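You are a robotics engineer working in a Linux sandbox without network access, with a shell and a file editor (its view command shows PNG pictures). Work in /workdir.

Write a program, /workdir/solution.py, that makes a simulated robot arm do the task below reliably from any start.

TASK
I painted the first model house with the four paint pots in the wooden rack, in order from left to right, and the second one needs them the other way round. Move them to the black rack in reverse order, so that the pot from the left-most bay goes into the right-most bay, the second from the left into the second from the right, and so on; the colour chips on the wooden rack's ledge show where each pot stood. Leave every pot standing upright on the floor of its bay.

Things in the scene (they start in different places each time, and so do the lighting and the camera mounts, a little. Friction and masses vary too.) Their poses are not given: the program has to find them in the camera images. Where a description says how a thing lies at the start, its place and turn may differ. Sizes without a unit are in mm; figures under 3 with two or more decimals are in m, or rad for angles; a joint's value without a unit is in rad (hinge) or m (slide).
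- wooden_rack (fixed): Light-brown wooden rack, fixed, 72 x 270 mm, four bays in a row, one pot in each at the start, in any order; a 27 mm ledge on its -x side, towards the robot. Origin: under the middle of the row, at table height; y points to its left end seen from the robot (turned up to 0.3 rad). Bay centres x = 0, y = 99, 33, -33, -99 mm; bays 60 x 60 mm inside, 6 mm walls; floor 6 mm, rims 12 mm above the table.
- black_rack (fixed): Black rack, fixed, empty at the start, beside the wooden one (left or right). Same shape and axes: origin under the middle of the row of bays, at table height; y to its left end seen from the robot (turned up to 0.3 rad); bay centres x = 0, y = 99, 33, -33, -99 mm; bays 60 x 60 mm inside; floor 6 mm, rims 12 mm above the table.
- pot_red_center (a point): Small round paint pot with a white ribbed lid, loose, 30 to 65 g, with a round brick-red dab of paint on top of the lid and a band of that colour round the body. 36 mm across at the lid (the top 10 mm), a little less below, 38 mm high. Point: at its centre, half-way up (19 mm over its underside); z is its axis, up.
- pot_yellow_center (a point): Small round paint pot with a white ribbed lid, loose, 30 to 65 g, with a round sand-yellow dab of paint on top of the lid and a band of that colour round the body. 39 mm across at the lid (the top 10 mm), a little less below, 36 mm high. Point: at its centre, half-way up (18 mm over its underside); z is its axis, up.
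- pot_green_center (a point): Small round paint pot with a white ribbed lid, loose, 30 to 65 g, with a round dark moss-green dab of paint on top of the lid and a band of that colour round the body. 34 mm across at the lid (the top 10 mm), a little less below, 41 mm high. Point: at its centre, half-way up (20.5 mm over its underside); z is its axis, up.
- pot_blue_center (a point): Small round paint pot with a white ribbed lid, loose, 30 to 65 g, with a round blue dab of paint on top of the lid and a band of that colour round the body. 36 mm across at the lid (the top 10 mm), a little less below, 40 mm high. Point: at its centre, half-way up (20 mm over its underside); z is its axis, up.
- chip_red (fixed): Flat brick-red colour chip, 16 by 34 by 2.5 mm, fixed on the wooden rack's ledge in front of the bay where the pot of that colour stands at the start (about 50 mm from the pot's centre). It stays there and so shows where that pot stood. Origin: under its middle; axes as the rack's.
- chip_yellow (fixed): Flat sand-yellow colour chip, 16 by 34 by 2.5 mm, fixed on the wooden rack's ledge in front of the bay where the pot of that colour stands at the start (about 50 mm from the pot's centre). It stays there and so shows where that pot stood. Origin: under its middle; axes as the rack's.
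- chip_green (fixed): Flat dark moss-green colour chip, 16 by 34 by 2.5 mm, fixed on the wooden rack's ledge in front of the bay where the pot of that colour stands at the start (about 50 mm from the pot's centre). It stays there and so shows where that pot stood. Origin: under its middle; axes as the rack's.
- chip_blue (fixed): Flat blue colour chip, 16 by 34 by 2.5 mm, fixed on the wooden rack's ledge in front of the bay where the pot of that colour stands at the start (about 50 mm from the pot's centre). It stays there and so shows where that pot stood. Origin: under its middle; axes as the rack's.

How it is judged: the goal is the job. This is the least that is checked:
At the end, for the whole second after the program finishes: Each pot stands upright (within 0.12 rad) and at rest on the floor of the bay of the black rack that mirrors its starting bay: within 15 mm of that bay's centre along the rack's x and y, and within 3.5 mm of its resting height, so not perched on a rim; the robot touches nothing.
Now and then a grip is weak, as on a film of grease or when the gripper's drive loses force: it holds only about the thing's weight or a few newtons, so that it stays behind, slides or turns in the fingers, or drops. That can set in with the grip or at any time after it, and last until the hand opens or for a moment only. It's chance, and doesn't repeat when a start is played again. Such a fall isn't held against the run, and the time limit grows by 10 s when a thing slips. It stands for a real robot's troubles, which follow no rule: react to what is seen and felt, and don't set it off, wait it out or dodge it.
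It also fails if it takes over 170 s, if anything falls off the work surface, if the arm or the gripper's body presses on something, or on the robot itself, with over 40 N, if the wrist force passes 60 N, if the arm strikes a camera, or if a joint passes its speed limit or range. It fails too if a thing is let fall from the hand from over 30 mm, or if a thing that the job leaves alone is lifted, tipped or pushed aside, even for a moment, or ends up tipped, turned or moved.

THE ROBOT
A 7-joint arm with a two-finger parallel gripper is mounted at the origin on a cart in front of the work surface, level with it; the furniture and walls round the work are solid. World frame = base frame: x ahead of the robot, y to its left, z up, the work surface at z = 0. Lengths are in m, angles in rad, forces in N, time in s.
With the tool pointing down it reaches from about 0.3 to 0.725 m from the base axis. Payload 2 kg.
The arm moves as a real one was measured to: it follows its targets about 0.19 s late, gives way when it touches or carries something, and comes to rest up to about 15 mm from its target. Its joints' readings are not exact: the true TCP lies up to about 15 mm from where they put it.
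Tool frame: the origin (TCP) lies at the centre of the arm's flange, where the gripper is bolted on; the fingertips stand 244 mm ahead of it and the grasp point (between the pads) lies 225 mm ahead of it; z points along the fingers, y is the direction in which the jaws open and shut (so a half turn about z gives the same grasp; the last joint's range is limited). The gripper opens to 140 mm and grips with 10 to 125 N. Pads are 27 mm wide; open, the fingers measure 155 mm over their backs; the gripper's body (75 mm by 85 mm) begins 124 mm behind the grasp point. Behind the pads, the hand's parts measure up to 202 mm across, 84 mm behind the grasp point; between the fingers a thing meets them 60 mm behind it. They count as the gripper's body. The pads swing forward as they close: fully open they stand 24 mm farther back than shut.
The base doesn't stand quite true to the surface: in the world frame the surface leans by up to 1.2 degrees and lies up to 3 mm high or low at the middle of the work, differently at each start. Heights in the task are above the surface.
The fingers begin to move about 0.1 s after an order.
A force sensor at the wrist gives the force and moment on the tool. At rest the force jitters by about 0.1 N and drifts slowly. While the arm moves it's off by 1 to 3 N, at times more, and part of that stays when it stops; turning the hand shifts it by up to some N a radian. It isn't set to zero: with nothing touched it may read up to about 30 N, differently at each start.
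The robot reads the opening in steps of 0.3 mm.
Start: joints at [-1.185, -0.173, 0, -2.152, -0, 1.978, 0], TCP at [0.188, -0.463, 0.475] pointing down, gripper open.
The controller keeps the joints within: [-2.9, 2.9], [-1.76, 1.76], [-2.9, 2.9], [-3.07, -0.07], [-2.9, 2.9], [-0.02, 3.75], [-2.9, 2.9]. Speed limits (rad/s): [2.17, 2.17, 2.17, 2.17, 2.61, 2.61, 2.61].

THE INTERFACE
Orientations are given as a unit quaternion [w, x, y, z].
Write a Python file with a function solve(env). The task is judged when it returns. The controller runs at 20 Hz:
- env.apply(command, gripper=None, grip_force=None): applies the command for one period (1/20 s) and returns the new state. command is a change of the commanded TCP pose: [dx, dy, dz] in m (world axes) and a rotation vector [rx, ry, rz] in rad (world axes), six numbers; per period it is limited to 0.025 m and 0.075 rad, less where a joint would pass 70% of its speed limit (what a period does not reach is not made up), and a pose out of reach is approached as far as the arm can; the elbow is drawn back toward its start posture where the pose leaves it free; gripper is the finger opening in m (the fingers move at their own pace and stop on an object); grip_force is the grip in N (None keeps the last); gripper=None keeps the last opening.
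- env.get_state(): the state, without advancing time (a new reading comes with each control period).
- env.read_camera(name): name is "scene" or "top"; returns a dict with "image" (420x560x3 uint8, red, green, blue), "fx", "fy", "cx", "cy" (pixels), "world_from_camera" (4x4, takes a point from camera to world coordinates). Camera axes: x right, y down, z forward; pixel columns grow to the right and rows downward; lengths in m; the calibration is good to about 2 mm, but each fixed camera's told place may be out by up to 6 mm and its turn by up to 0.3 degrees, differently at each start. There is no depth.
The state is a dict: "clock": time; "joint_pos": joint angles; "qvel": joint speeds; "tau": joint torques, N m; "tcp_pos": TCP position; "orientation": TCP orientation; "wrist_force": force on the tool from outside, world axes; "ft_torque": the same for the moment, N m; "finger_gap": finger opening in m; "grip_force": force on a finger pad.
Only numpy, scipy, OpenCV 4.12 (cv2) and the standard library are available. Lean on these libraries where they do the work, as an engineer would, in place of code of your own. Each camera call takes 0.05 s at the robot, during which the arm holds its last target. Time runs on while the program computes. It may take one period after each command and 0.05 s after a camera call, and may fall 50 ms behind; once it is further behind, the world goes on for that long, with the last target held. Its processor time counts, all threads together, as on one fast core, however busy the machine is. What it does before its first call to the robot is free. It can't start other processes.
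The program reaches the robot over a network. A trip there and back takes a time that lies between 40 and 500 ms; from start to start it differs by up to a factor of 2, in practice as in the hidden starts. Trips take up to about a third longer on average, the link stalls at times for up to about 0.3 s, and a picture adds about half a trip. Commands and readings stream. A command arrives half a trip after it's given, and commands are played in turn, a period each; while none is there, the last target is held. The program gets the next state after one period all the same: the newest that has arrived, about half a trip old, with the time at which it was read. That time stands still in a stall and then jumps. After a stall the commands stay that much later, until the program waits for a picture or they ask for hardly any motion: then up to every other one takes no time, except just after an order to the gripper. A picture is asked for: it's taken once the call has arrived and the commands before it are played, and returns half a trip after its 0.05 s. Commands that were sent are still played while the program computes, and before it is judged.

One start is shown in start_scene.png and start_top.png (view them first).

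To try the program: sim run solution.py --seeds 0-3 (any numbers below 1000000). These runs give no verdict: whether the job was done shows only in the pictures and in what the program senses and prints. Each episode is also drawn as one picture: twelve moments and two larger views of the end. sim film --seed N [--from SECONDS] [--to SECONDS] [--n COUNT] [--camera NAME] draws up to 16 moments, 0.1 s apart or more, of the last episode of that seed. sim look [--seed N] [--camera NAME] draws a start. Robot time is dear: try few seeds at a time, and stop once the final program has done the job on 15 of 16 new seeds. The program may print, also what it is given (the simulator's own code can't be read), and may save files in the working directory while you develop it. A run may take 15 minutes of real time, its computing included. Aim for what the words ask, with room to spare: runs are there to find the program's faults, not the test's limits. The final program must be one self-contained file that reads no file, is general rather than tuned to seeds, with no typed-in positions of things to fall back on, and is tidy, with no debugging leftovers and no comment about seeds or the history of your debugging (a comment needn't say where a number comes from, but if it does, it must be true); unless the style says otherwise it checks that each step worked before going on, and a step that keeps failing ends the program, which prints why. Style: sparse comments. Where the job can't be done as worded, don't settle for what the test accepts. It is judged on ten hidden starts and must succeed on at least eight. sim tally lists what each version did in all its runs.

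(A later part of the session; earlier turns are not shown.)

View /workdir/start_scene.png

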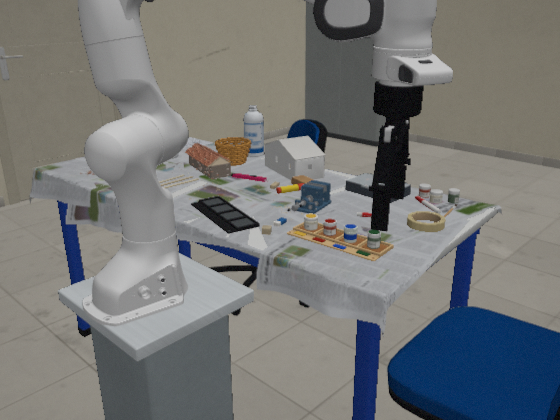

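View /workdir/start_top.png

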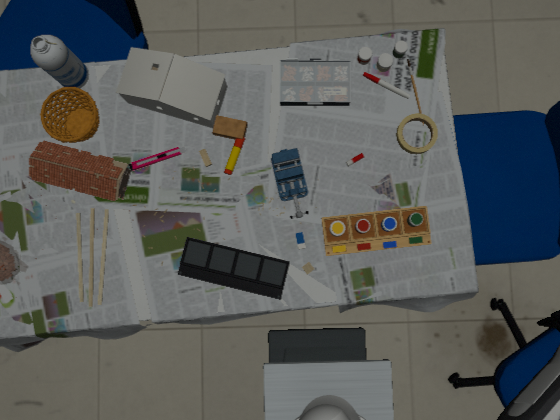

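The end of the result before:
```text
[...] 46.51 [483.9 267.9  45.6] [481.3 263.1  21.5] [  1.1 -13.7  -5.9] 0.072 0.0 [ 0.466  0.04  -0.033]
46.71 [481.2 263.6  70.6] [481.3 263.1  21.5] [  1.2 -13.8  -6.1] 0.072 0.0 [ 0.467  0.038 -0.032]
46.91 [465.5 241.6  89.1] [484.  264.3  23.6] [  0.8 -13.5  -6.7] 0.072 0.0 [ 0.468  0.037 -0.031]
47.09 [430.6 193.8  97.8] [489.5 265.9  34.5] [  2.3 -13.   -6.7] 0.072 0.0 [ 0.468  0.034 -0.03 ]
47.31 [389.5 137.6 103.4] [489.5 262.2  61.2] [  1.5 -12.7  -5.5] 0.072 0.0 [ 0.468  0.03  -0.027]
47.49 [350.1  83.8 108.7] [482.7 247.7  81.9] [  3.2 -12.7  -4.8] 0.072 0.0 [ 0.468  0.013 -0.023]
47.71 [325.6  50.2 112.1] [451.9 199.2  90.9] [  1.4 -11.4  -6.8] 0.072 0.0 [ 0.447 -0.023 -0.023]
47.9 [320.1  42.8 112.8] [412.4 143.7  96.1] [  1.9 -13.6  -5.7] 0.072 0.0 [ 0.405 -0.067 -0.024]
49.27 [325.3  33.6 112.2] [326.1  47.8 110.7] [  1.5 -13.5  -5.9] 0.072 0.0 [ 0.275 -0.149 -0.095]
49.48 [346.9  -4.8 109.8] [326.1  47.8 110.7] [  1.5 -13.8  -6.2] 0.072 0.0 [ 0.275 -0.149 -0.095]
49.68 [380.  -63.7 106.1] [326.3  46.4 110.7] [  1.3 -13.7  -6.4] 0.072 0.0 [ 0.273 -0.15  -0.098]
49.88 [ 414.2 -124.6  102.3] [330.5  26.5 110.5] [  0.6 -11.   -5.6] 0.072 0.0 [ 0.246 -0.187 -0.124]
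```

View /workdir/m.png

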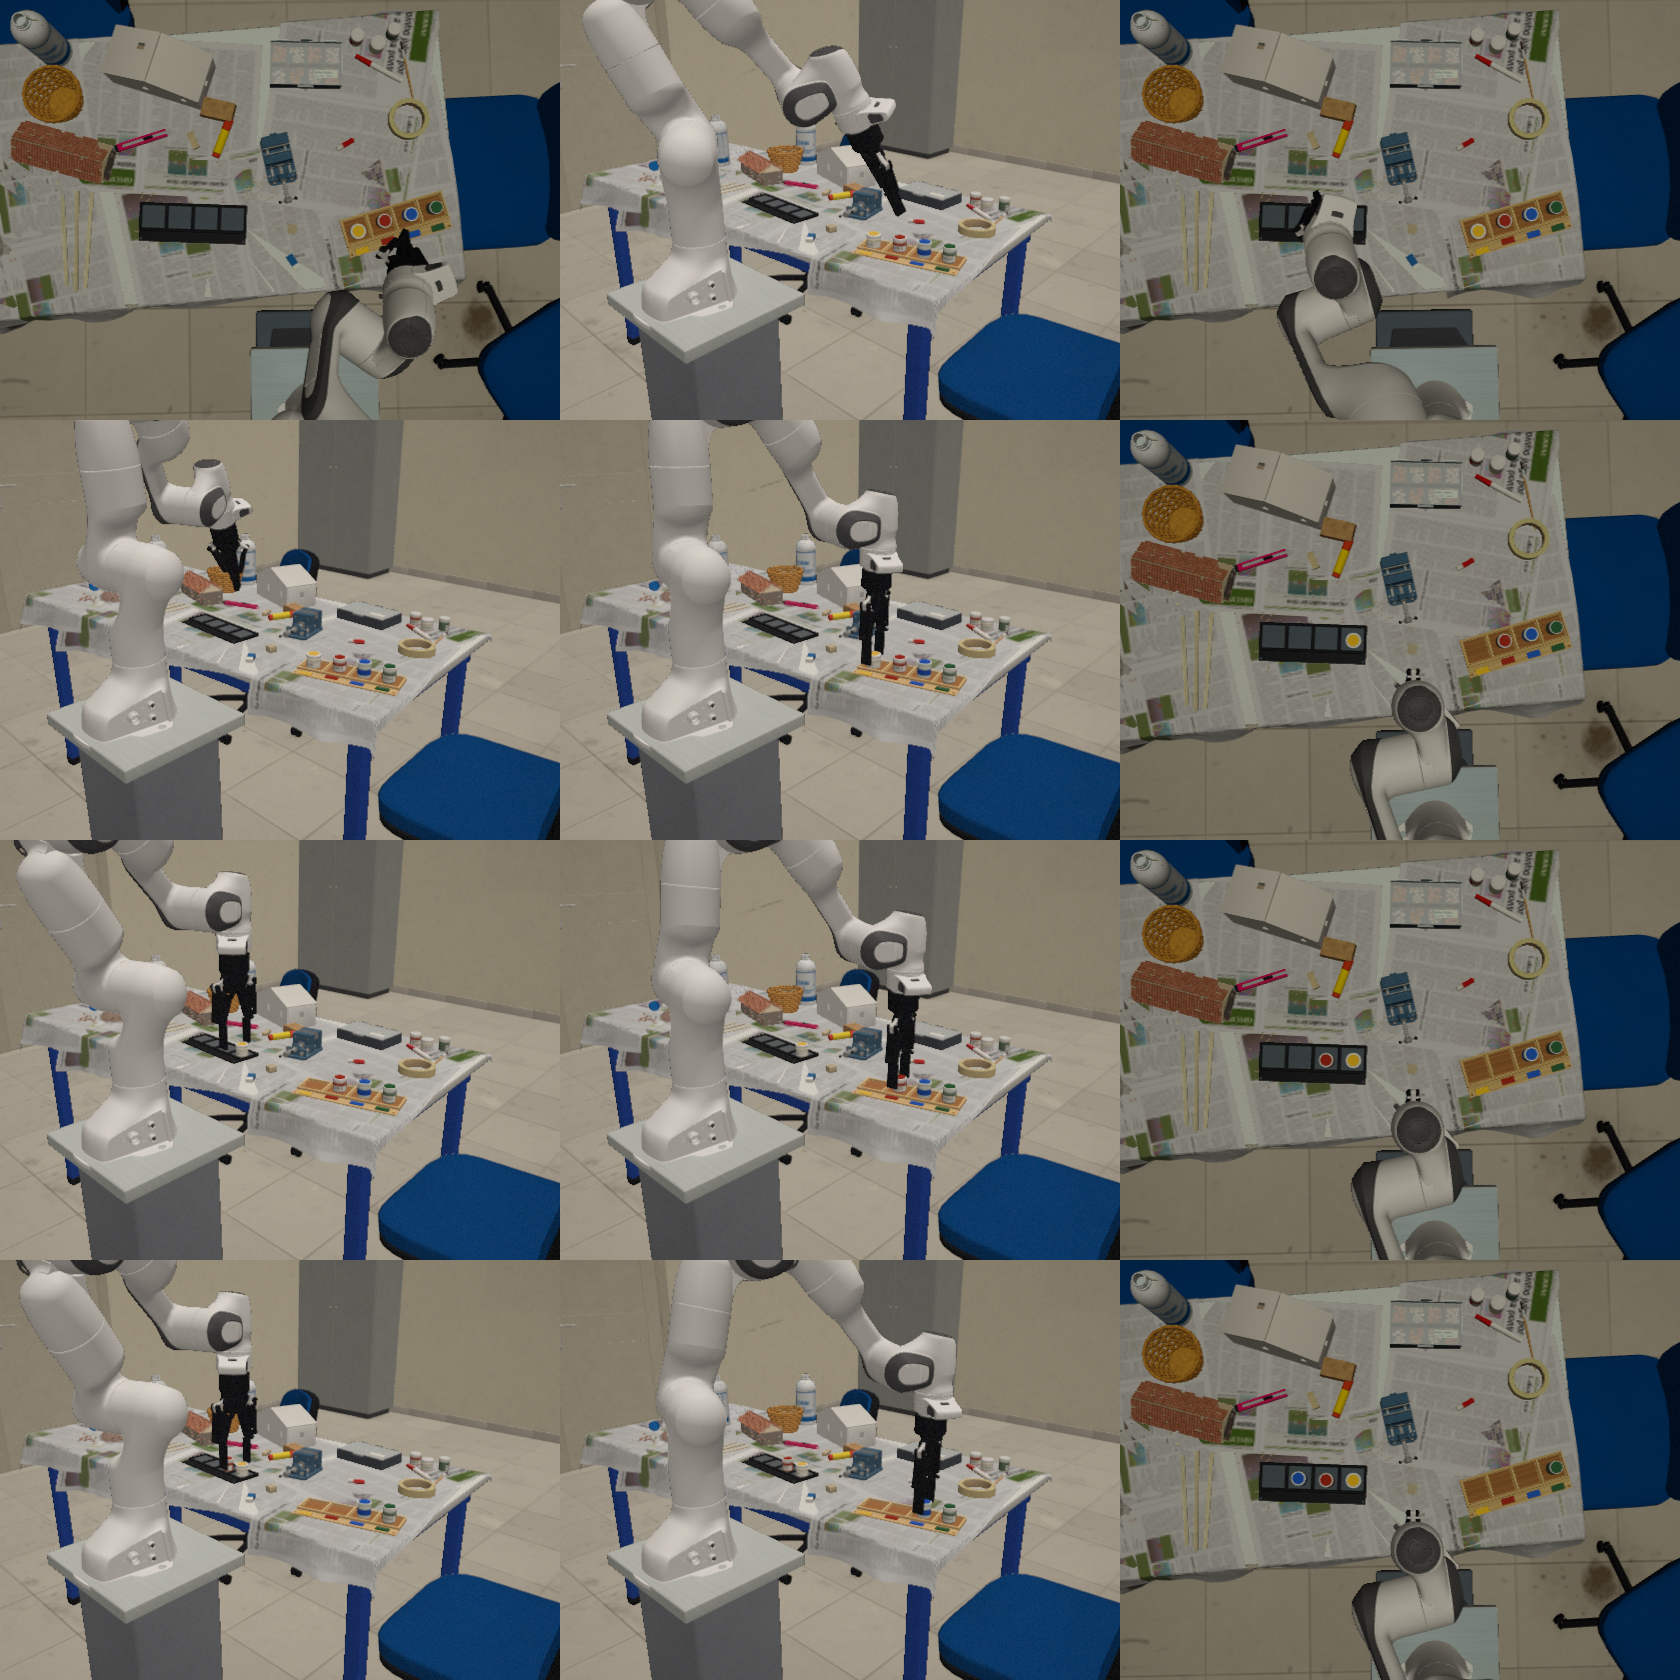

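```bash
cd /workdir; sim film --seed 0 --from 54.5 --to 58.5 --n 12 --camera scene
```

```text
picture: /workdir/pics/part_0_0.png
```

View /workdir/pics/part_0_0.png

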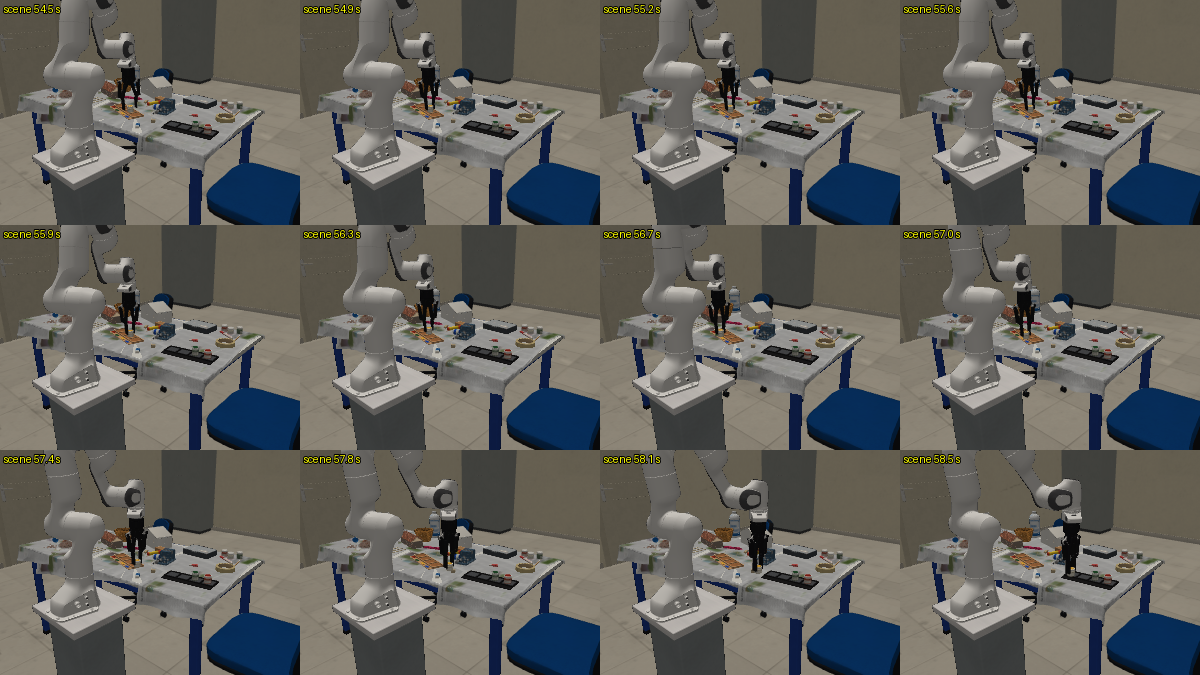

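```bash
cd /workdir; sim film --seed 0 --from 18 --to 22 --n 9 --camera scene; ls -t pics | head -2
```

```text
picture: /workdir/pics/part_1_0.png
part_1_0.png
part_0_0.png
```

View /workdir/pics/part_1_0.png

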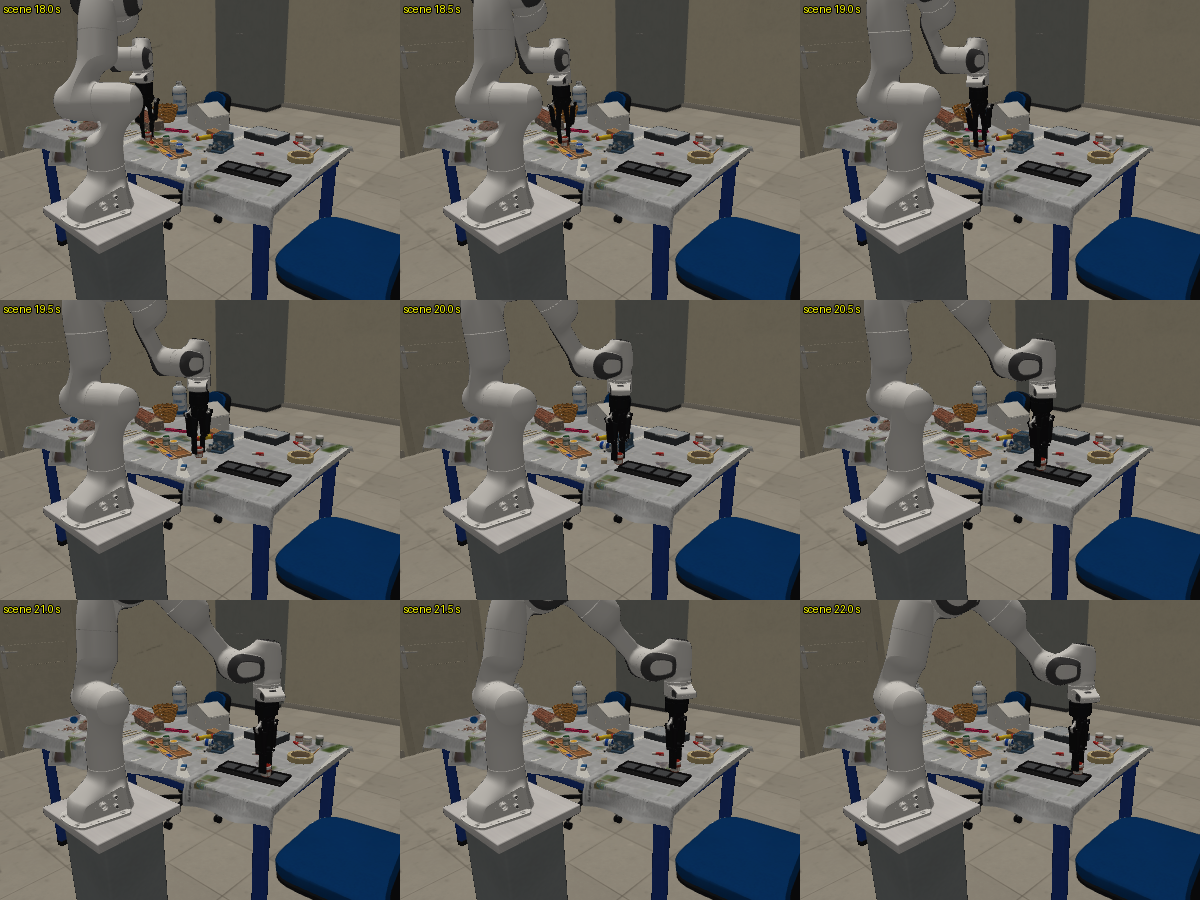

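```bash
cd /workdir; python3 - <<'E'
s=open('solution.py').read()
def between(a,b,new):
    global s
    i=s.index(a);j=s.index(b,i);s=s[:i]+new+s[j:]
s=s.replace("import Rotation, Slerp","import Rotation")
between("def pointing_down","class Job",'''def hand_turn(yaw, lean):
    """The hand pointing down with its jaws along `yaw`, then leant about the jaws' axis."""
    jaws = -heading(yaw)
    down = Rotation.from_matrix(np.column_stack([np.cross(jaws, -UP), jaws, -UP]))
    return Rotation.from_rotvec(lean * jaws) * down


def jaw_yaw(yaw, point):
    """Of the two equivalent jaw directions, one that keeps the last joint in range."""
    lowest = bearing(point) - 1.15
    return lowest + (yaw - lowest) % np.pi


class Arm:
    """Moves the fingertips; positions are corrected by the two sightings once they are made."""

    def __init__(self, env):
        self.env = env
        self.state = env.get_state()
        self.sent_tip = self.raw_tip
        self.sent_angles = np.array([bearing(self.turn.apply([0, -1, 0])), 0.0])
        self.sightings = []
        self.trips = []

    @property
    def turn(self):
        return Rotation.from_quat(np.roll(self.state["orientation"], -1))

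    @property
    def raw_tip(self):
        return self.state["tcp_pos"] + self.turn.apply(TOOL_LENGTH * UP)

    @property
    def tip(self):
        raw = self.raw_tip
        return raw + self.offset(raw)

    @property
    def gap(self):
        return self.state["finger_gap"]

    def offset(self, point):
        if not self.sightings:
            return np.zeros(3)
        (a, offset_a), (b, offset_b) = self.sightings
        share = (point - a) @ (b - a) / ((b - a) @ (b - a))
        return offset_a + np.clip(share, -0.4, 1.4) * (offset_b - offset_a)

    def send(self, tip, angles, gap=None):
        new, old = hand_turn(*angles), hand_turn(*self.sent_angles)
        shift = tip - self.sent_tip + TOOL_LENGTH * (old.apply(UP) - new.apply(UP))
        twist = (new * old.inv()).as_rotvec()
        self.state = self.env.apply(np.r_[shift, twist], gripper=gap, grip_force=GRIP_FORCE)
        self.sent_tip, self.sent_angles = tip, angles

    def hold(self, gap=None):
        self.send(self.sent_tip, self.sent_angles, gap)

    def move(self, legs, yaw=None, lean=0.0, gap=None, abort=None):
        """Follow (point, speed) legs with rounded corners; False if `abort` cut it short."""
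        angles = self.sent_angles if yaw is None else np.array([yaw, lean])
        points = np.array([self.sent_tip] + [point - self.offset(point) for point, _ in legs])
        steps = np.diff(points, axis=0)
        level = np.linalg.norm(steps[:, :2], axis=1) ** 2 + 1e-9
        turns = np.outer(level / level.sum(), angles - self.sent_angles)
        spans = np.maximum(np.linalg.norm(steps, axis=1) / [speed for _, speed in legs],
                           np.linalg.norm(turns, axis=1) / TURN_SPEED)
        knots = np.r_[0, np.cumsum(spans + 1e-3)]
        poses = np.hstack([points, np.cumsum(np.vstack([self.sent_angles, turns]), axis=0)])
        times = np.arange(-4 * PERIOD, knots[-1] + 6 * PERIOD, PERIOD)
        path = np.column_stack([np.interp(times, knots, column) for column in poses.T])
        for pose in ndimage.gaussian_filter1d(path, 3, axis=0, mode="nearest", radius=5):
            self.send(pose[:3], pose[3:], gap)
            gap = None
            if abort and abort():
                return False
        return True

    def nudge(self, shift, speed, abort=None):
        count = int(np.linalg.norm(shift) / speed / PERIOD) + 1
        for _ in range(count):
            self.send(self.sent_tip + shift / count, self.sent_angles)
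            if abort and abort():
                return

    def settle(self):
        """Wait until the commands sent have been played and the fingertips are still."""
        played = self.state["clock"] + 0.2 + np.median(self.trips)
        trail = {}
        for _ in range(50):
            self.hold()
            trail[self.state["clock"]] = self.raw_tip
            recent = list(trail.values())[-4:]
            if self.state["clock"] > played and len(recent) == 4 and np.ptp(recent, axis=0).max() < 0.0007:
                return

    def pushed(self, force):
        """A test for the hand being pushed up by `force` more than it is now."""
        free = self.state["wrist_force"][2]
        return lambda: self.state["wrist_force"][2] - free > force

    def home_in(self, point, tolerance):
        """Make the last few mm of a descent, working off the error that joint friction leaves."""
        self.settle()
        for _ in range(4):
            self.nudge((point - self.tip).clip(-0.015, 0.015), SLOW)
            self.settle()
            error = abs(point - self.tip).max()
            print("DBG home", self.state["clock"], ((point - self.tip) * 1e3).round(1))
            if error < tolerance:
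                break
        return error < 2 * tolerance

    def set_gap(self, gap):
        for opening in np.linspace(self.gap, gap, 7)[1:]:
            self.hold(opening)
        self.settle()

    def look(self, camera):
        asked = self.state["clock"]
        reading = self.env.read_camera(camera)
        self.state = self.env.get_state()
        self.trips.append(np.clip((self.state["clock"] - asked - PERIOD) / 1.5, 0.1, 0.7))
        return View(reading)


''')
s=s.replace("        arm.delay = 0.45\n","")
s=s.replace('''def at_height''','''def bearing(vector):
    return np.arctan2(vector[1], vector[0])


def at_height''')
between("            across = np","            arm.settle()","            arm.move([(spot, FAST)], bearing(spot) + np.pi / 2, lean=0.48)\n")
s=s.replace("FAST)], pointing_down(0))","FAST)], yaw=0.0)")
between("    def pick(","    def run(",'''    def grip(self, pot, tip, yaw, lean=0.0):
        arm = self.arm
        arm.move([(at_height(tip, TRAVEL_HEIGHT), FAST)], jaw_yaw(yaw, tip), lean, gap=OPEN_GAP)
        if not (arm.move([(tip + 0.007 * UP, MEDIUM)], abort=arm.pushed(10)) and arm.home_in(tip, 0.003)):
            return False
        arm.set_gap(pot.width - 0.02)
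        print("DBG grip", pot.name, arm.gap, arm.state["grip_force"])
        return self.holds(pot)

    def route(self, start, goal):
        """Points on a lane in front of both racks, which keeps clear of the pots in them."""
        corners = np.array([rack.world([LANE_X, y, 0]) for rack in self.racks for y in (-0.135, 0.135)])
        corners = corners[np.argsort(corners[:, 1])]

        def entry(point):
            rack = self.rack_at(point)
            if rack:
                return rack.world([LANE_X, rack.local(point)[1], 0])
            return np.array([np.interp(point[1], corners[:, 1], corners[:, 0]), point[1], 0])

        first, last = entry(start), entry(goal)
        passed = [corner for corner in corners if (corner[1] - first[1]) * (last[1] - corner[1]) > 0]
        return [first, *sorted(passed, key=lambda corner: abs(corner[1] - first[1])), last]

    def carry(self, pot, start, goal, hold_height, yaw):
        height = CARRY_HEIGHT + hold_height
        route = self.route(start, goal)
        among_clutter = not self.rack_at(start) and start[0] > route[0][0] + 0.03
        legs = [(at_height(start, height), SLOW)]
        if among_clutter:
            legs += [(at_height(point, CLUTTER_HEIGHT + hold_height), MEDIUM) for point in (start, route[0])]
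        legs += [(at_height(point, height), CARRY) for point in route]
        legs += [(at_height(goal, height), MEDIUM), (goal + (hold_height + HOVER + 0.007) * UP, SLOW)]
        return self.arm.move(legs, jaw_yaw(yaw, goal), abort=lambda: not self.holds(pot))

    def set_down(self, tip):
        """Lower the held pot until it touches, take the load off the arm and let go."""
        arm = self.arm
        arm.home_in(tip + HOVER * UP, 0.004)
        droop = arm.raw_tip[2] - arm.sent_tip[2]
        arm.nudge(at_height(tip - arm.tip, -0.003), SLOW)
        arm.nudge(-(HOVER + 0.003) * UP, 0.025, abort=arm.pushed(3))
        arm.settle()
        print("DBG down", ((arm.tip - tip) * 1e3).round(1), arm.gap, arm.state["grip_force"])
        arm.nudge(max(arm.raw_tip[2] - arm.sent_tip[2] - droop - 0.001, 0) * UP, SLOW)
        arm.set_gap(OPEN_GAP)

''')
between("    def ground(","    def find_standing",'''    def rack_at(self, point):
        return next((rack for rack in self.racks if rack.covers(point)), None)

    def ground(self, point):
        return FLOOR if self.rack_at(point) else 0.0

''')
s=s.replace('''        self.scene = arm.look("scene")
''','''        self.racks = (self.wooden, self.black)
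        self.scene = arm.look("scene")
''')
s=s.replace("HOVER = 0.014","CLUTTER_HEIGHT = 0.11\nHOVER = 0.013")
between("    def run(","def solve",'''    def calibrate(self):
        racks = [(self.wooden, self.scene.woodiness()), (self.black, self.scene.blackness())]
        racks.sort(key=lambda item: np.linalg.norm(item[0].origin - self.arm.tip))
        self.arm.sightings = [self.sight_fingertips(*item) for item in racks]


''')
open('solution.py','w').write(s)
w=open('dev/wrap.txt').read().replace('r.pics[0][1]["cx"] * 1e5','r.pics[0][1]["world_from_camera"][0,3] * 1e7')
open('dev/wrap.txt','w').write(w)
E
cat > dev/tipover.txt <<'E'

def solve(env):
    j = Job(env); j.calibrate(); arm = j.arm
    spots = [(j.wooden.world([-0.10, 0.07, 0]), .4, 1), (j.black.bay(2), 0, -1), (j.black.world([-0.10, 0.04, 0]), -.1, 1), (j.wooden.world([-0.10, -0.04, 0]), -.2, -1)]
    for pot, (p, dy, sg) in zip(j.pots, spots):
        b = j.find_standing(j.top, pot)
        j.grip(pot, b + .02 * UP, j.wooden.yaw)
        arm.move([(at_height(b, .1), MEDIUM), (at_height(p, .1), FAST)], bearing(p) + dy, sg * .95)
        arm.move([(p + .03 * UP, MEDIUM)]); arm.settle(); arm.set_gap(.06)
        arm.move([(at_height(p, .11), MEDIUM)])
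        j.withdraw(); arm.look("scene")
E
cat solution.py dev/tipover.txt dev/wrap.txt > dev/run.py; sim run dev/run.py --seeds 2
```

```text
seed 2: ran (70.88 s, 0.26 s of it while the program computed)
  peaks (forces smoothed over 0.04 s; joint_speed as a share of its limit): {'wrist_N': 4.46, 'joint_speed': 0.65}
  printed:
    left to right: green, red, blue, yellow
    DBG [0.49995836 0.26518803 0.        ] -0.24596038574929935 [ 0.53567725 -0.17819763  0.        ] -0.27056402348878095
    DBG scene shift [-2.2  1.3] 0.584849
    DBG tip [-2.4  0.8] 0.5166649
    DBG tip [-4.3  0.5] 0.5938956
    DBG sight 5.3917 [ 0.662 -0.152  0.128] [-2.   5.9  1.6] [ 0.03 -0.02 -0.04  0.01]
    DBG scene shift [-2.2 -1.4] 0.364596
    DBG tip [-0.2  0.8] 0.49686876
    DBG tip [-3.3 -0.2] 0.59404075
    DBG sight 8.4833 [0.517 0.201 0.127] [-1.9  1.4 -3.6] [-0.18  0.2   0.35 -0.01]
    DBG home 14.5333 [ 2.7  1.5 -1.8]
    DBG grip green 0.031916 29.4992102868855
    DBG home 30.125 [ 3.9 -1.6 -0.5]
    DBG home 30.8583 [ 2.5  0.1 -0.3]
    DBG grip red 0.034128 29.620758891105652
    DBG home 44.7083 [ 1.8  4.3 -1.6]
    DBG home 45.25 [ 1.   1.1 -1.5]
    DBG grip blue 0.033496 29.3765727058053
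    DBG home 59.0083 [ 2.2  0.5 -1.2]
    DBG grip yellow 0.036972 29.649239368736744
    rec 48227
seed 2 drawn, picture: /workdir/pics/film_4_2.png
1 run
```

```bash
cd /workdir; cat > dev/v3.py <<'E'
import pickle,cv2,numpy as np,sys
log,pics=pickle.load(open(f'dev/rec_{sys.argv[1]}.pkl','rb'))
t=[p[1]['image'][...,::-1] for p in pics if p[0]=='top'];s=[p[1]['image'][...,::-1] for p in pics if p[0]=='scene']
d=np.clip(abs(t[-1].astype(int)-t[0])*6,0,255).astype('u1')
cv2.imwrite('m.png',cv2.resize(np.vstack([cv2.convertScaleAbs(t[-1],alpha=1.5)[165:305,130:460],d[165:305,130:460],s[-1][160:270,130:460]]),None,fx=4.5,fy=4.5,interpolation=cv2.INTER_CUBIC))
E
python3 dev/v3.py 48227
```

View /workdir/m.png

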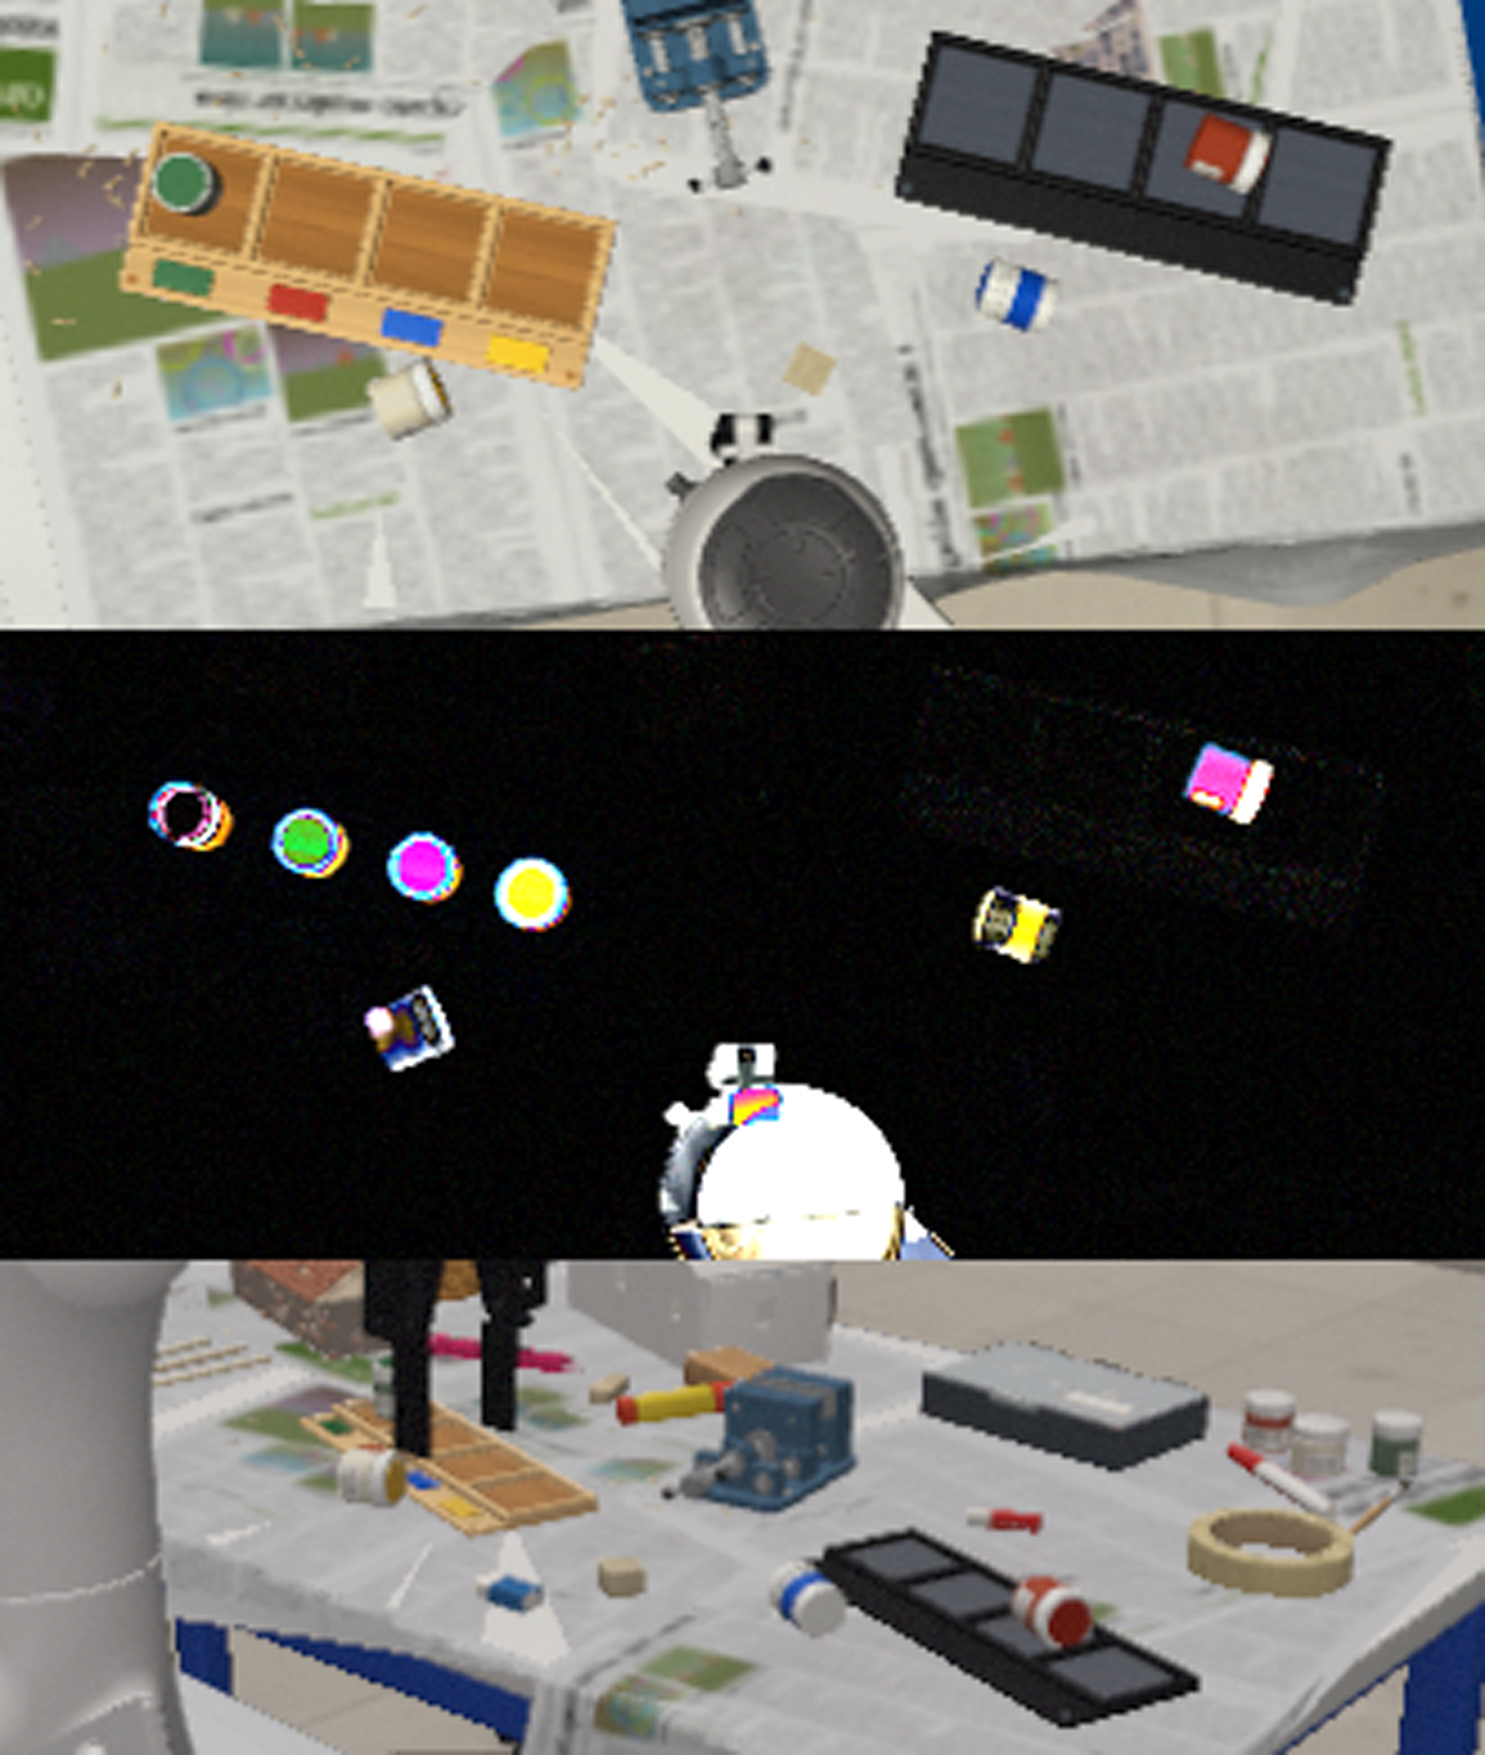

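```bash
cd /workdir; python3 - <<'E'
s=open('solution.py').read()
def between(a,b,new):
    global s
    i=s.index(a);j=s.index(b,i);s=s[:i]+new+s[j:]
s=s.replace('''

class Failure''','''Pose = namedtuple("Pose", "centre axis")


class Failure''',1)
s=s.replace('''def find_fingertips''','''def pot_surface(pot, pose):
    """Points on a pot's parts, as (points, normals, area) by name."""
    round_axis = Rotation.align_vectors(pose.axis, UP)[0].apply(CIRCLE)
    radius, half = pot.width / 2, pot.height / 2

    def face(side):
        points = pose.centre + side * half * pose.axis + 0.45 * radius * round_axis
        return points, np.tile(side * pose.axis, (len(points), 1)), 0.6 * np.pi * radius ** 2

    def belt(level, width):
        return pose.centre + level * pose.axis + radius * round_axis, round_axis, np.pi * pot.width * width

    return {"dab": face(1), "underside": face(-1), "lid": belt(half - 0.005, 0.01), "band": belt(-0.005, 0.015)}


def standing_mask(view, pot, centre):
    rims = np.vstack([centre + (pot.width / 2 + 0.003) * CIRCLE + side * pot.height / 2 * UP for side in (-1, 1)])
    hull = cv2.convexHull(view.project(rims).round().astype(np.int32))
    return cv2.fillConvexPoly(np.zeros(view.value.shape, np.uint8), hull, 1) > 0


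def colour_agreement(view, pot, pose, shift):
    """How well the pot's colour in a picture falls where it should for this pose."""
    paint = view.tint(pot.hue, pot.hue_span + 4, 0) * np.clip(1.5 * view.saturation / pot.saturation - 0.2, 0, 1)
    gain_and_level = {"dab": (2, 0.4), "underside": (-0.5, 0.4), "lid": (-2, 0), "band": (0.7, 0)}
    score = 0.0
    for part, (points, normals, area) in pot_surface(pot, pose).items():
        sight = view.eye - pose.centre
        facing = np.clip(normals @ sight / np.linalg.norm(sight) - 0.2, 0, 1)
        gain, level = gain_and_level[part]
        seen = sample(paint, view.project(points)[None] + shift)[0]
        score += gain * area * np.mean(facing * (seen - level))
    return score


def lying_axis(view, rectangle):
    """The direction of a lying pot's axis, up to sign: the side along which its stripes alternate."""
    middle, _, angle = rectangle
    sides = np.array([heading(np.radians(angle + turn))[:2] for turn in (0, 90)])
    steps = np.arange(-4.0, 4.1)
    patch = sample(view.rgb, middle + np.stack(np.meshgrid(steps, steps, indexing="ij"), axis=-1) @ sides)
    stripes = [abs(np.diff(patch.mean(axis=other), axis=0)).sum() for other in (1, 0)]
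    along = view.back_project(middle + sides[np.argmax(stripes)], 0) - view.back_project(np.array(middle), 0)
    return heading(bearing(along))


def find_fingertips''')
between("class Job","    def sighting_spots",'''class Job:
    def __init__(self, env):
        self.arm = arm = Arm(env)
        self.aside = (arm.tip + 0.1 * UP, arm.sent_angles[0])
        arm.move([(self.aside[0], FAST)], gap=0.0)
        self.top = arm.look("top")
        self.wooden = find_rack(self.top, self.top.woodiness(), "wooden")
        self.black = find_rack(self.top, self.top.blackness(), "black")
        self.racks = (self.wooden, self.black)
        self.scene = arm.look("scene")
        self.scene_shifts = {self.wooden: self.register_scene(self.wooden, self.scene.woodiness()),
                             self.black: self.register_scene(self.black, self.scene.blackness())}
        self.pots = read_order(self.top, self.wooden)
        self.goals = {pot: self.black.bay(index) for index, pot in enumerate(reversed(self.pots))}
        self.poses = {pot: self.find_standing(self.top, pot) for pot in self.pots}
        if not all(self.poses.values()):
            raise Failure("not every pot can be seen in the wooden rack")
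        self.first_places = self.standing_pots_mask()
        self.aim_off = np.zeros(3)

    def register_scene(self, rack, channel):
        """The pixel shift that makes the scene camera agree with the top one at a rack."""
        shift, contrast = align(channel, *outline(self.scene, rack.world(RACK_CORNERS)), 12)
        print("DBG scene shift", rack.origin.round(3), round(rack.yaw, 2), shift.round(1), contrast)
        if contrast < 0.1:
            raise Failure("the scene camera can't see both racks")
        return shift

''')
between("        scene_shift, contrast","        for spot in","        scene_shift = self.scene_shifts[rack]\n")
between("    def find_standing","    def holds",'''    def standing_pots_mask(self):
        mask = np.zeros(self.top.value.shape, bool)
        for pot, pose in self.poses.items():
            if pose:
                mask |= standing_mask(self.top, pot, pose.centre)
        return mask

    def find_standing(self, view, pot):
        change = abs(view.rgb - self.top.rgb).max(axis=2) / self.top.paper
        for pixel in find_lids(view, pot):
            ground = self.ground(view.back_project(pixel, FLOOR + pot.height))
            centre = view.back_project(pixel, ground + pot.height) - pot.height / 2 * UP
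            is_new = sample(change, pixel + 4 * CIRCLE[None, :, :2]).mean() > 0.1
            if is_new or self.wooden.covers(centre):
                return Pose(centre, UP)
        return None

    def find_strays(self, view):
        """Rectangles round pot-sized things that weren't there at the start and aren't standing pots."""
        bare = self.top.rgb.copy()
        floor = ndimage.binary_dilation(self.first_places) & ~self.first_places
        bare[self.first_places] = np.median(bare[floor], axis=0)
        changed = abs(view.rgb - bare).max(axis=2) > np.where(self.first_places, 0.2, 0.07) * view.paper
        changed &= ~self.standing_pots_mask() & ~(self.first_places & view.tint(16, 6, 0.4))
        blobs = ndimage.binary_fill_holes(ndimage.binary_closing(changed, np.ones((3, 3))))
        blobs = ndimage.binary_opening(blobs, iterations=2).astype(np.uint8)
        rectangles = map(cv2.minAreaRect, cv2.findContours(blobs, cv2.RETR_EXTERNAL, cv2.CHAIN_APPROX_NONE)[0])
        scale = view.eye[2] / view.focal[0]
        return [found for found in rectangles if 0.022 < min(found[1]) * scale and max(found[1]) * scale < 0.06]

    def find_lying(self, top, scene, pot, strays):
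        candidates = []
        for rectangle in strays:
            pixel = np.array(rectangle[0])
            centre = top.back_project(pixel, self.ground(top.back_project(pixel, 0.02)) + pot.width / 2)
            axis = lying_axis(top, rectangle)
            shift = self.scene_shifts[min(self.racks, key=lambda rack: level_distance(rack.origin, centre))]
            for pose in (Pose(centre, axis), Pose(centre, -axis)):
                score = colour_agreement(top, pot, pose, 0) + colour_agreement(scene, pot, pose, shift)
                print("DBG lying", pot.name, centre.round(3), pose.axis.round(2), round(score * 1e6))
                candidates.append((score, pose))
        if not candidates:
            raise Failure(f"the {pot.name} pot can't be found")
        return max(candidates, key=lambda candidate: candidate[0])[1]

    def survey(self):
        """Draw the arm back out of the picture and find every pot."""
        arm = self.arm
        height = CLUTTER_HEIGHT if self.among_clutter(arm.tip) else TRAVEL_HEIGHT
        between = np.array([NEAREST_REACH, (self.wooden.origin[1] + self.black.origin[1]) / 2, CLUTTER_HEIGHT])
        arm.move([(at_height(arm.tip, height), MEDIUM), (between, FAST)], yaw=0.0)
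        top = arm.look("top")
        self.poses = {pot: self.find_standing(top, pot) for pot in self.pots}
        if all(self.poses.values()):
            return
        place, yaw = self.aside
        arm.move([(place, FAST)], yaw)
        top, scene = arm.look("top"), arm.look("scene")
        self.poses = {pot: self.find_standing(top, pot) for pot in self.pots}
        strays = self.find_strays(top)
        self.poses = {pot: pose or self.find_lying(top, scene, pot, strays) for pot, pose in self.poses.items()}

''')
between("    def grip(","    def route(",'''    def grip(self, pot, tip, yaw, lean=0.0):
        arm = self.arm
        if not NEAREST_REACH - 0.03 < np.linalg.norm(tip[:2]) < FARTHEST_REACH:
            raise Failure(f"the {pot.name} pot is out of reach")
        height = CLUTTER_HEIGHT if self.among_clutter(tip) or lean else TRAVEL_HEIGHT
        arm.move([(at_height(tip, height), FAST)], jaw_yaw(yaw, tip), lean, gap=OPEN_GAP)
        if not (arm.move([(tip + 0.007 * UP, MEDIUM)], abort=arm.pushed(10)) and arm.home_in(tip, 0.003)):
            return False
        arm.set_gap(pot.width - 0.02)
        print("DBG grip", pot.name, arm.gap, arm.state["grip_force"])
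        return self.holds(pot)

    def room_at(self, pot, point):
        return min(level_distance(point, pose.centre) for other, pose in self.poses.items() if other != pot)

    def clearest_yaw(self, pot):
        """The jaw direction for a standing pot that keeps the fingers off whatever is round it."""
        centre = self.poses[pot].centre
        usual = (self.rack_at(centre) or self.black).yaw

        def cost(yaw):
            spots = centre + Rotation.from_rotvec(yaw * UP).apply(
                box((-0.045, -0.03, 0.03, 0.045), (-0.015, 0, 0.015), [0]))
            crowding = sum(max(0.0, 0.032 - self.room_at(pot, spot)) for spot in spots)
            coloured = sample(self.top.saturation, self.top.project(spots)[None])[0] > 0.25
            things = np.sum(coloured & ~self.wooden.covers(spots) & ~self.black.covers(spots))
            return 500 * crowding + things + abs(yaw - usual)

        return min(usual + np.arange(-5, 7) * np.pi / 12, key=cost)

    def among_clutter(self, point):
        return not self.rack_at(point) and point[0] > self.route(point, point)[0][0] + 0.03

''')
between("    def carry(","    def set_down(",'''    def carry(self, pot, start, end, yaw):
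        """Take the held pot from one fingertip position to just over another in a bay."""
        hold_height = end[2] - FLOOR
        height = CARRY_HEIGHT + hold_height
        legs = [(at_height(start, height), SLOW)]
        if level_distance(start, end) > 0.04:
            route = self.route(start, end)
            if self.among_clutter(start):
                legs += [(at_height(point, CLUTTER_HEIGHT + hold_height), MEDIUM) for point in (start, route[0])]
            legs += [(at_height(point, height), CARRY) for point in route]
        legs += [(at_height(end, height), MEDIUM), (end + (HOVER + 0.007) * UP, SLOW)]
        return self.arm.move(legs, jaw_yaw(yaw, end), abort=lambda: not self.holds(pot))

''')
between("    def calibrate(","def solve",'''    def transfer(self, pot, start, start_yaw, end, end_yaw):
        if not (self.grip(pot, start, start_yaw) and self.carry(pot, start, end, end_yaw)):
            return False
        return self.set_down(pot, end)

    def deliver(self, pot):
        centre = self.poses[pot].centre
        end = self.goals[pot] + self.aim_off + (GRASP_HEIGHT - self.ground(centre)) * UP
        return self.transfer(pot, at_height(centre, GRASP_HEIGHT), self.clearest_yaw(pot), end, self.black.yaw)

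    def stand_up(self, pot):
        """Lay a fallen pot square to the arm in a free bay; once it lies so, swing it upright."""
        centre, axis = self.poses[pot]
        across = jaw_yaw(bearing(axis) + np.pi / 2, centre)
        bays = [rack.bay(index) for rack in self.racks for index in range(len(BAY_Y))]
        bay = min(bays, key=lambda place: level_distance(place, centre)
                  + 2 * level_distance(place, self.rack_at(place).origin)
                  - 20 * min(self.room_at(pot, place), 0.11))
        if level_distance(bay, centre) > 0.03 or abs(across - bearing(bay)) > 0.45:
            start = centre - 0.008 * UP
            return self.transfer(pot, start, across, bay + (start[2] - self.ground(centre)) * UP, bearing(bay))
        lean = np.pi / 4 * np.sign(np.cross(heading(across), axis)[2])
        start, end = centre + 0.003 * axis, bay + (pot.height / 2 + 0.003) * UP
        arm = self.arm
        if not self.grip(pot, start, across, lean):
            return False
        arm.move([(start + 0.03 * UP, SLOW)])
        arm.move([(end + 0.03 * UP, SLOW)], bearing(bay), -lean)
        done = self.set_down(pot, end)
        arm.move([(at_height(end, CLUTTER_HEIGHT), MEDIUM)])
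        return done

    def miss(self, pot):
        return at_height(self.poses[pot].centre - self.goals[pot], 0)

    def is_standing(self, pot):
        return self.poses[pot].axis[2] > 0.5

    def is_placed(self, pot):
        miss = self.black.turn.apply(self.miss(pot), inverse=True)
        return self.is_standing(pot) and abs(miss).max() < PLACE_TOLERANCE

    def run(self):
        arm = self.arm
        print("wooden rack, left to right:", ", ".join(pot.name for pot in self.pots))
        nearest_first = sorted(self.racks, key=lambda rack: level_distance(rack.origin, arm.tip))
        arm.sightings = [self.sight_fingertips(rack) for rack in nearest_first]
        tries = Counter()
        while waiting := [pot for pot in self.pots if not self.is_placed(pot)]:
            # Fallen and stray pots go first, as they may be in the way.
            pot = min(waiting, key=lambda pot: self.is_standing(pot) and self.wooden.covers(self.poses[pot].centre))
            step = self.deliver if self.is_standing(pot) else self.stand_up
            tries[pot, step] += 1
            if tries[pot, step] > MAX_TRIES:
                trouble = "isn't in its bay" if self.is_standing(pot) else "lies on its side"
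                raise Failure(f"the {pot.name} pot still {trouble} after {MAX_TRIES} tries")
            done = step(pot)
            if not done:
                print(f"no hold on the {pot.name} pot at {arm.state['clock']:.0f} s; looking for it")
                arm.settle()
                arm.set_gap(OPEN_GAP)
            self.survey()
            print("DBG after", step.__name__, arm.state["clock"], pot.name, (self.miss(pot) * 1e3).round(1), self.is_standing(pot))
            if done and step == self.deliver and self.is_standing(pot) and np.linalg.norm(self.miss(pot)) < 0.02:
                self.aim_off = (self.aim_off - 0.5 * self.miss(pot)).clip(-0.008, 0.008)
        print("black rack, left to right:", ", ".join(pot.name for pot in reversed(self.pots)))


''')
s=s.replace("def set_down(self, tip)","def set_down(self, pot, tip)").replace('''UP, SLOW)
        arm.set_gap(OPEN_GAP)
''','''UP, SLOW)
        held = self.holds(pot)
        arm.set_gap(OPEN_GAP)
        return held
''').replace("        arm.home_in(tip + HOVER * UP, 0.004)\n","        arm.home_in(tip + HOVER * UP, 0.004)\n        if not self.holds(pot):\n            return False\n")
s=s.replace("import namedtuple","import Counter, namedtuple")
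s=s.replace("GRASP_HEIGHT = 0.015  # fingertips over the pot's underside","GRASP_HEIGHT = 0.02")
s=s.replace("LANE_X = -0.085\n","LANE_X = -0.085\nPLACE_TOLERANCE = 0.009\nMAX_TRIES = 5\n").replace("TOOL_LENGTH = 0.244\n","TOOL_LENGTH = 0.244\nNEAREST_REACH, FARTHEST_REACH = 0.31, 0.725\n")
s=s.replace('''def at_height''','''def level_distance(a, b):
    return np.linalg.norm((a - b)[:2])


def at_height''')
open('solution.py','w').write(s)
E
cat > dev/t2.py <<'E'
import sys,pickle;sys.path.insert(0,'.')
from solution import *
log,pics=pickle.load(open(f'dev/rec_{sys.argv[1]}.pkl','rb'))
class E:
    def get_state(s):return log[0][2]
    def apply(s,*a,**k):return log[0][2]
    def read_camera(s,n):return [p[1] for p in pics if p[0]==n][0]
j=Job(E())
top=View([p[1] for p in pics if p[0]=='top'][-1]);sc=View([p[1] for p in pics if p[0]=='scene'][-1])
j.poses={p:j.find_standing(top,p) for p in j.pots};st=j.find_strays(top);print(st)
for p in j.pots:print(p.name,j.poses[p] or j.find_lying(top,sc,p,st))
for c,g,s in log[::3]:
    if 14.5<s['clock']<18:print(s['clock'],round(s['tcp_pos'][2]-.244,3),round(s['finger_gap'],4),round(s['grip_force'],1))
print(hand_turn(0,.7).apply(UP))
E
python3 dev/t2.py 48227
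```

```text
DBG scene shift [0.5   0.265 0.   ] -0.25 [-2.2 -1.4] 0.364596
DBG scene shift [ 0.536 -0.178  0.   ] -0.27 [-2.2  1.3] 0.584849
[((220.51724243164062, 253.29312133789062), (15.412713050842285, 16.71257972717285), 68.19859313964844), ((354.89654541015625, 230.25863647460938), (17.826751708984375, 13.55575942993164), 21.801406860351562), ((402.5172424316406, 198.70689392089844), (17.455360412597656, 14.298541069030762), 21.801406860351562)]
green Pose(centre=array([0.52778656, 0.36510142, 0.0265    ]), axis=array([0., 0., 1.]))
DBG lying red [0.403 0.244 0.018] [-0.34  0.94  0.  ] 35
DBG lying red [0.403 0.244 0.018] [ 0.34 -0.94 -0.  ] -136
DBG lying red [ 0.452 -0.099  0.018] [-0.4  -0.92  0.  ] -309
DBG lying red [ 0.452 -0.099  0.018] [ 0.4   0.92 -0.  ] 77
DBG lying red [ 0.528 -0.221  0.024] [-0.41 -0.91  0.  ] 691
DBG lying red [ 0.528 -0.221  0.024] [ 0.41  0.91 -0.  ] -284
red Pose(centre=array([ 0.52753613, -0.22122624,  0.024     ]), axis=array([-0.40530571, -0.91418121,  0.        ]))
DBG lying blue [0.403 0.244 0.018] [-0.34  0.94  0.  ] 33
DBG lying blue [0.403 0.244 0.018] [ 0.34 -0.94 -0.  ] -134
DBG lying blue [ 0.452 -0.099  0.018] [-0.4  -0.92  0.  ] -368
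DBG lying blue [ 0.452 -0.099  0.018] [ 0.4   0.92 -0.  ] 424
DBG lying blue [ 0.528 -0.221  0.024] [-0.41 -0.91  0.  ] -286
DBG lying blue [ 0.528 -0.221  0.024] [ 0.41  0.91 -0.  ] 71
blue Pose(centre=array([ 0.45163294, -0.09863921,  0.018     ]), axis=array([ 0.40173223,  0.91575718, -0.        ]))
DBG lying yellow [0.403 0.244 0.02 ] [-0.34  0.94  0.  ] -82
DBG lying yellow [0.403 0.244 0.02 ] [ 0.34 -0.94 -0.  ] 239
DBG lying yellow [ 0.452 -0.098  0.02 ] [-0.4  -0.92  0.  ] -363
DBG lying yellow [ 0.452 -0.098  0.02 ] [ 0.4   0.92 -0.  ] 91
DBG lying yellow [ 0.527 -0.221  0.026] [-0.41 -0.91  0.  ] -335
DBG lying yellow [ 0.527 -0.221  0.026] [ 0.41  0.91 -0.  ] 84
yellow Pose(centre=array([0.40344245, 0.24366135, 0.0195    ]), axis=array([ 0.34360367, -0.93911475, -0.        ]))
14.5333 0.033 0.072 0.0
14.6833 0.033 0.072 0.0
14.8417 0.033 0.072 0.0
14.975 0.033 0.0525 0.0
15.1333 0.034 0.0319 29.4
15.2917 0.034 0.0319 29.5
15.4333 0.033 0.0338 3.5
15.5833 0.033 0.0338 3.4
15.7417 0.033 0.0338 3.4
15.8917 0.034 0.0338 3.2
16.0333 0.039 0.0338 3.0
16.1917 0.053 0.0329 0.5
16.3417 0.074 0.0139 0.0
16.4917 0.092 0.0139 0.0
16.6417 0.102 0.0139 0.0
16.7833 0.105 0.0139 0.0
16.7917 0.105 0.0139 0.0
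17.0833 0.1 0.0139 0.0
17.2417 0.096 0.0139 0.0
17.3917 0.092 0.0139 0.0
17.5417 0.089 0.0139 0.0
17.6833 0.083 0.0139 0.0
17.8417 0.074 0.0139 0.0
17.9917 0.063 0.0139 0.0
[ 0.         -0.64421769 -0.76484219]
```

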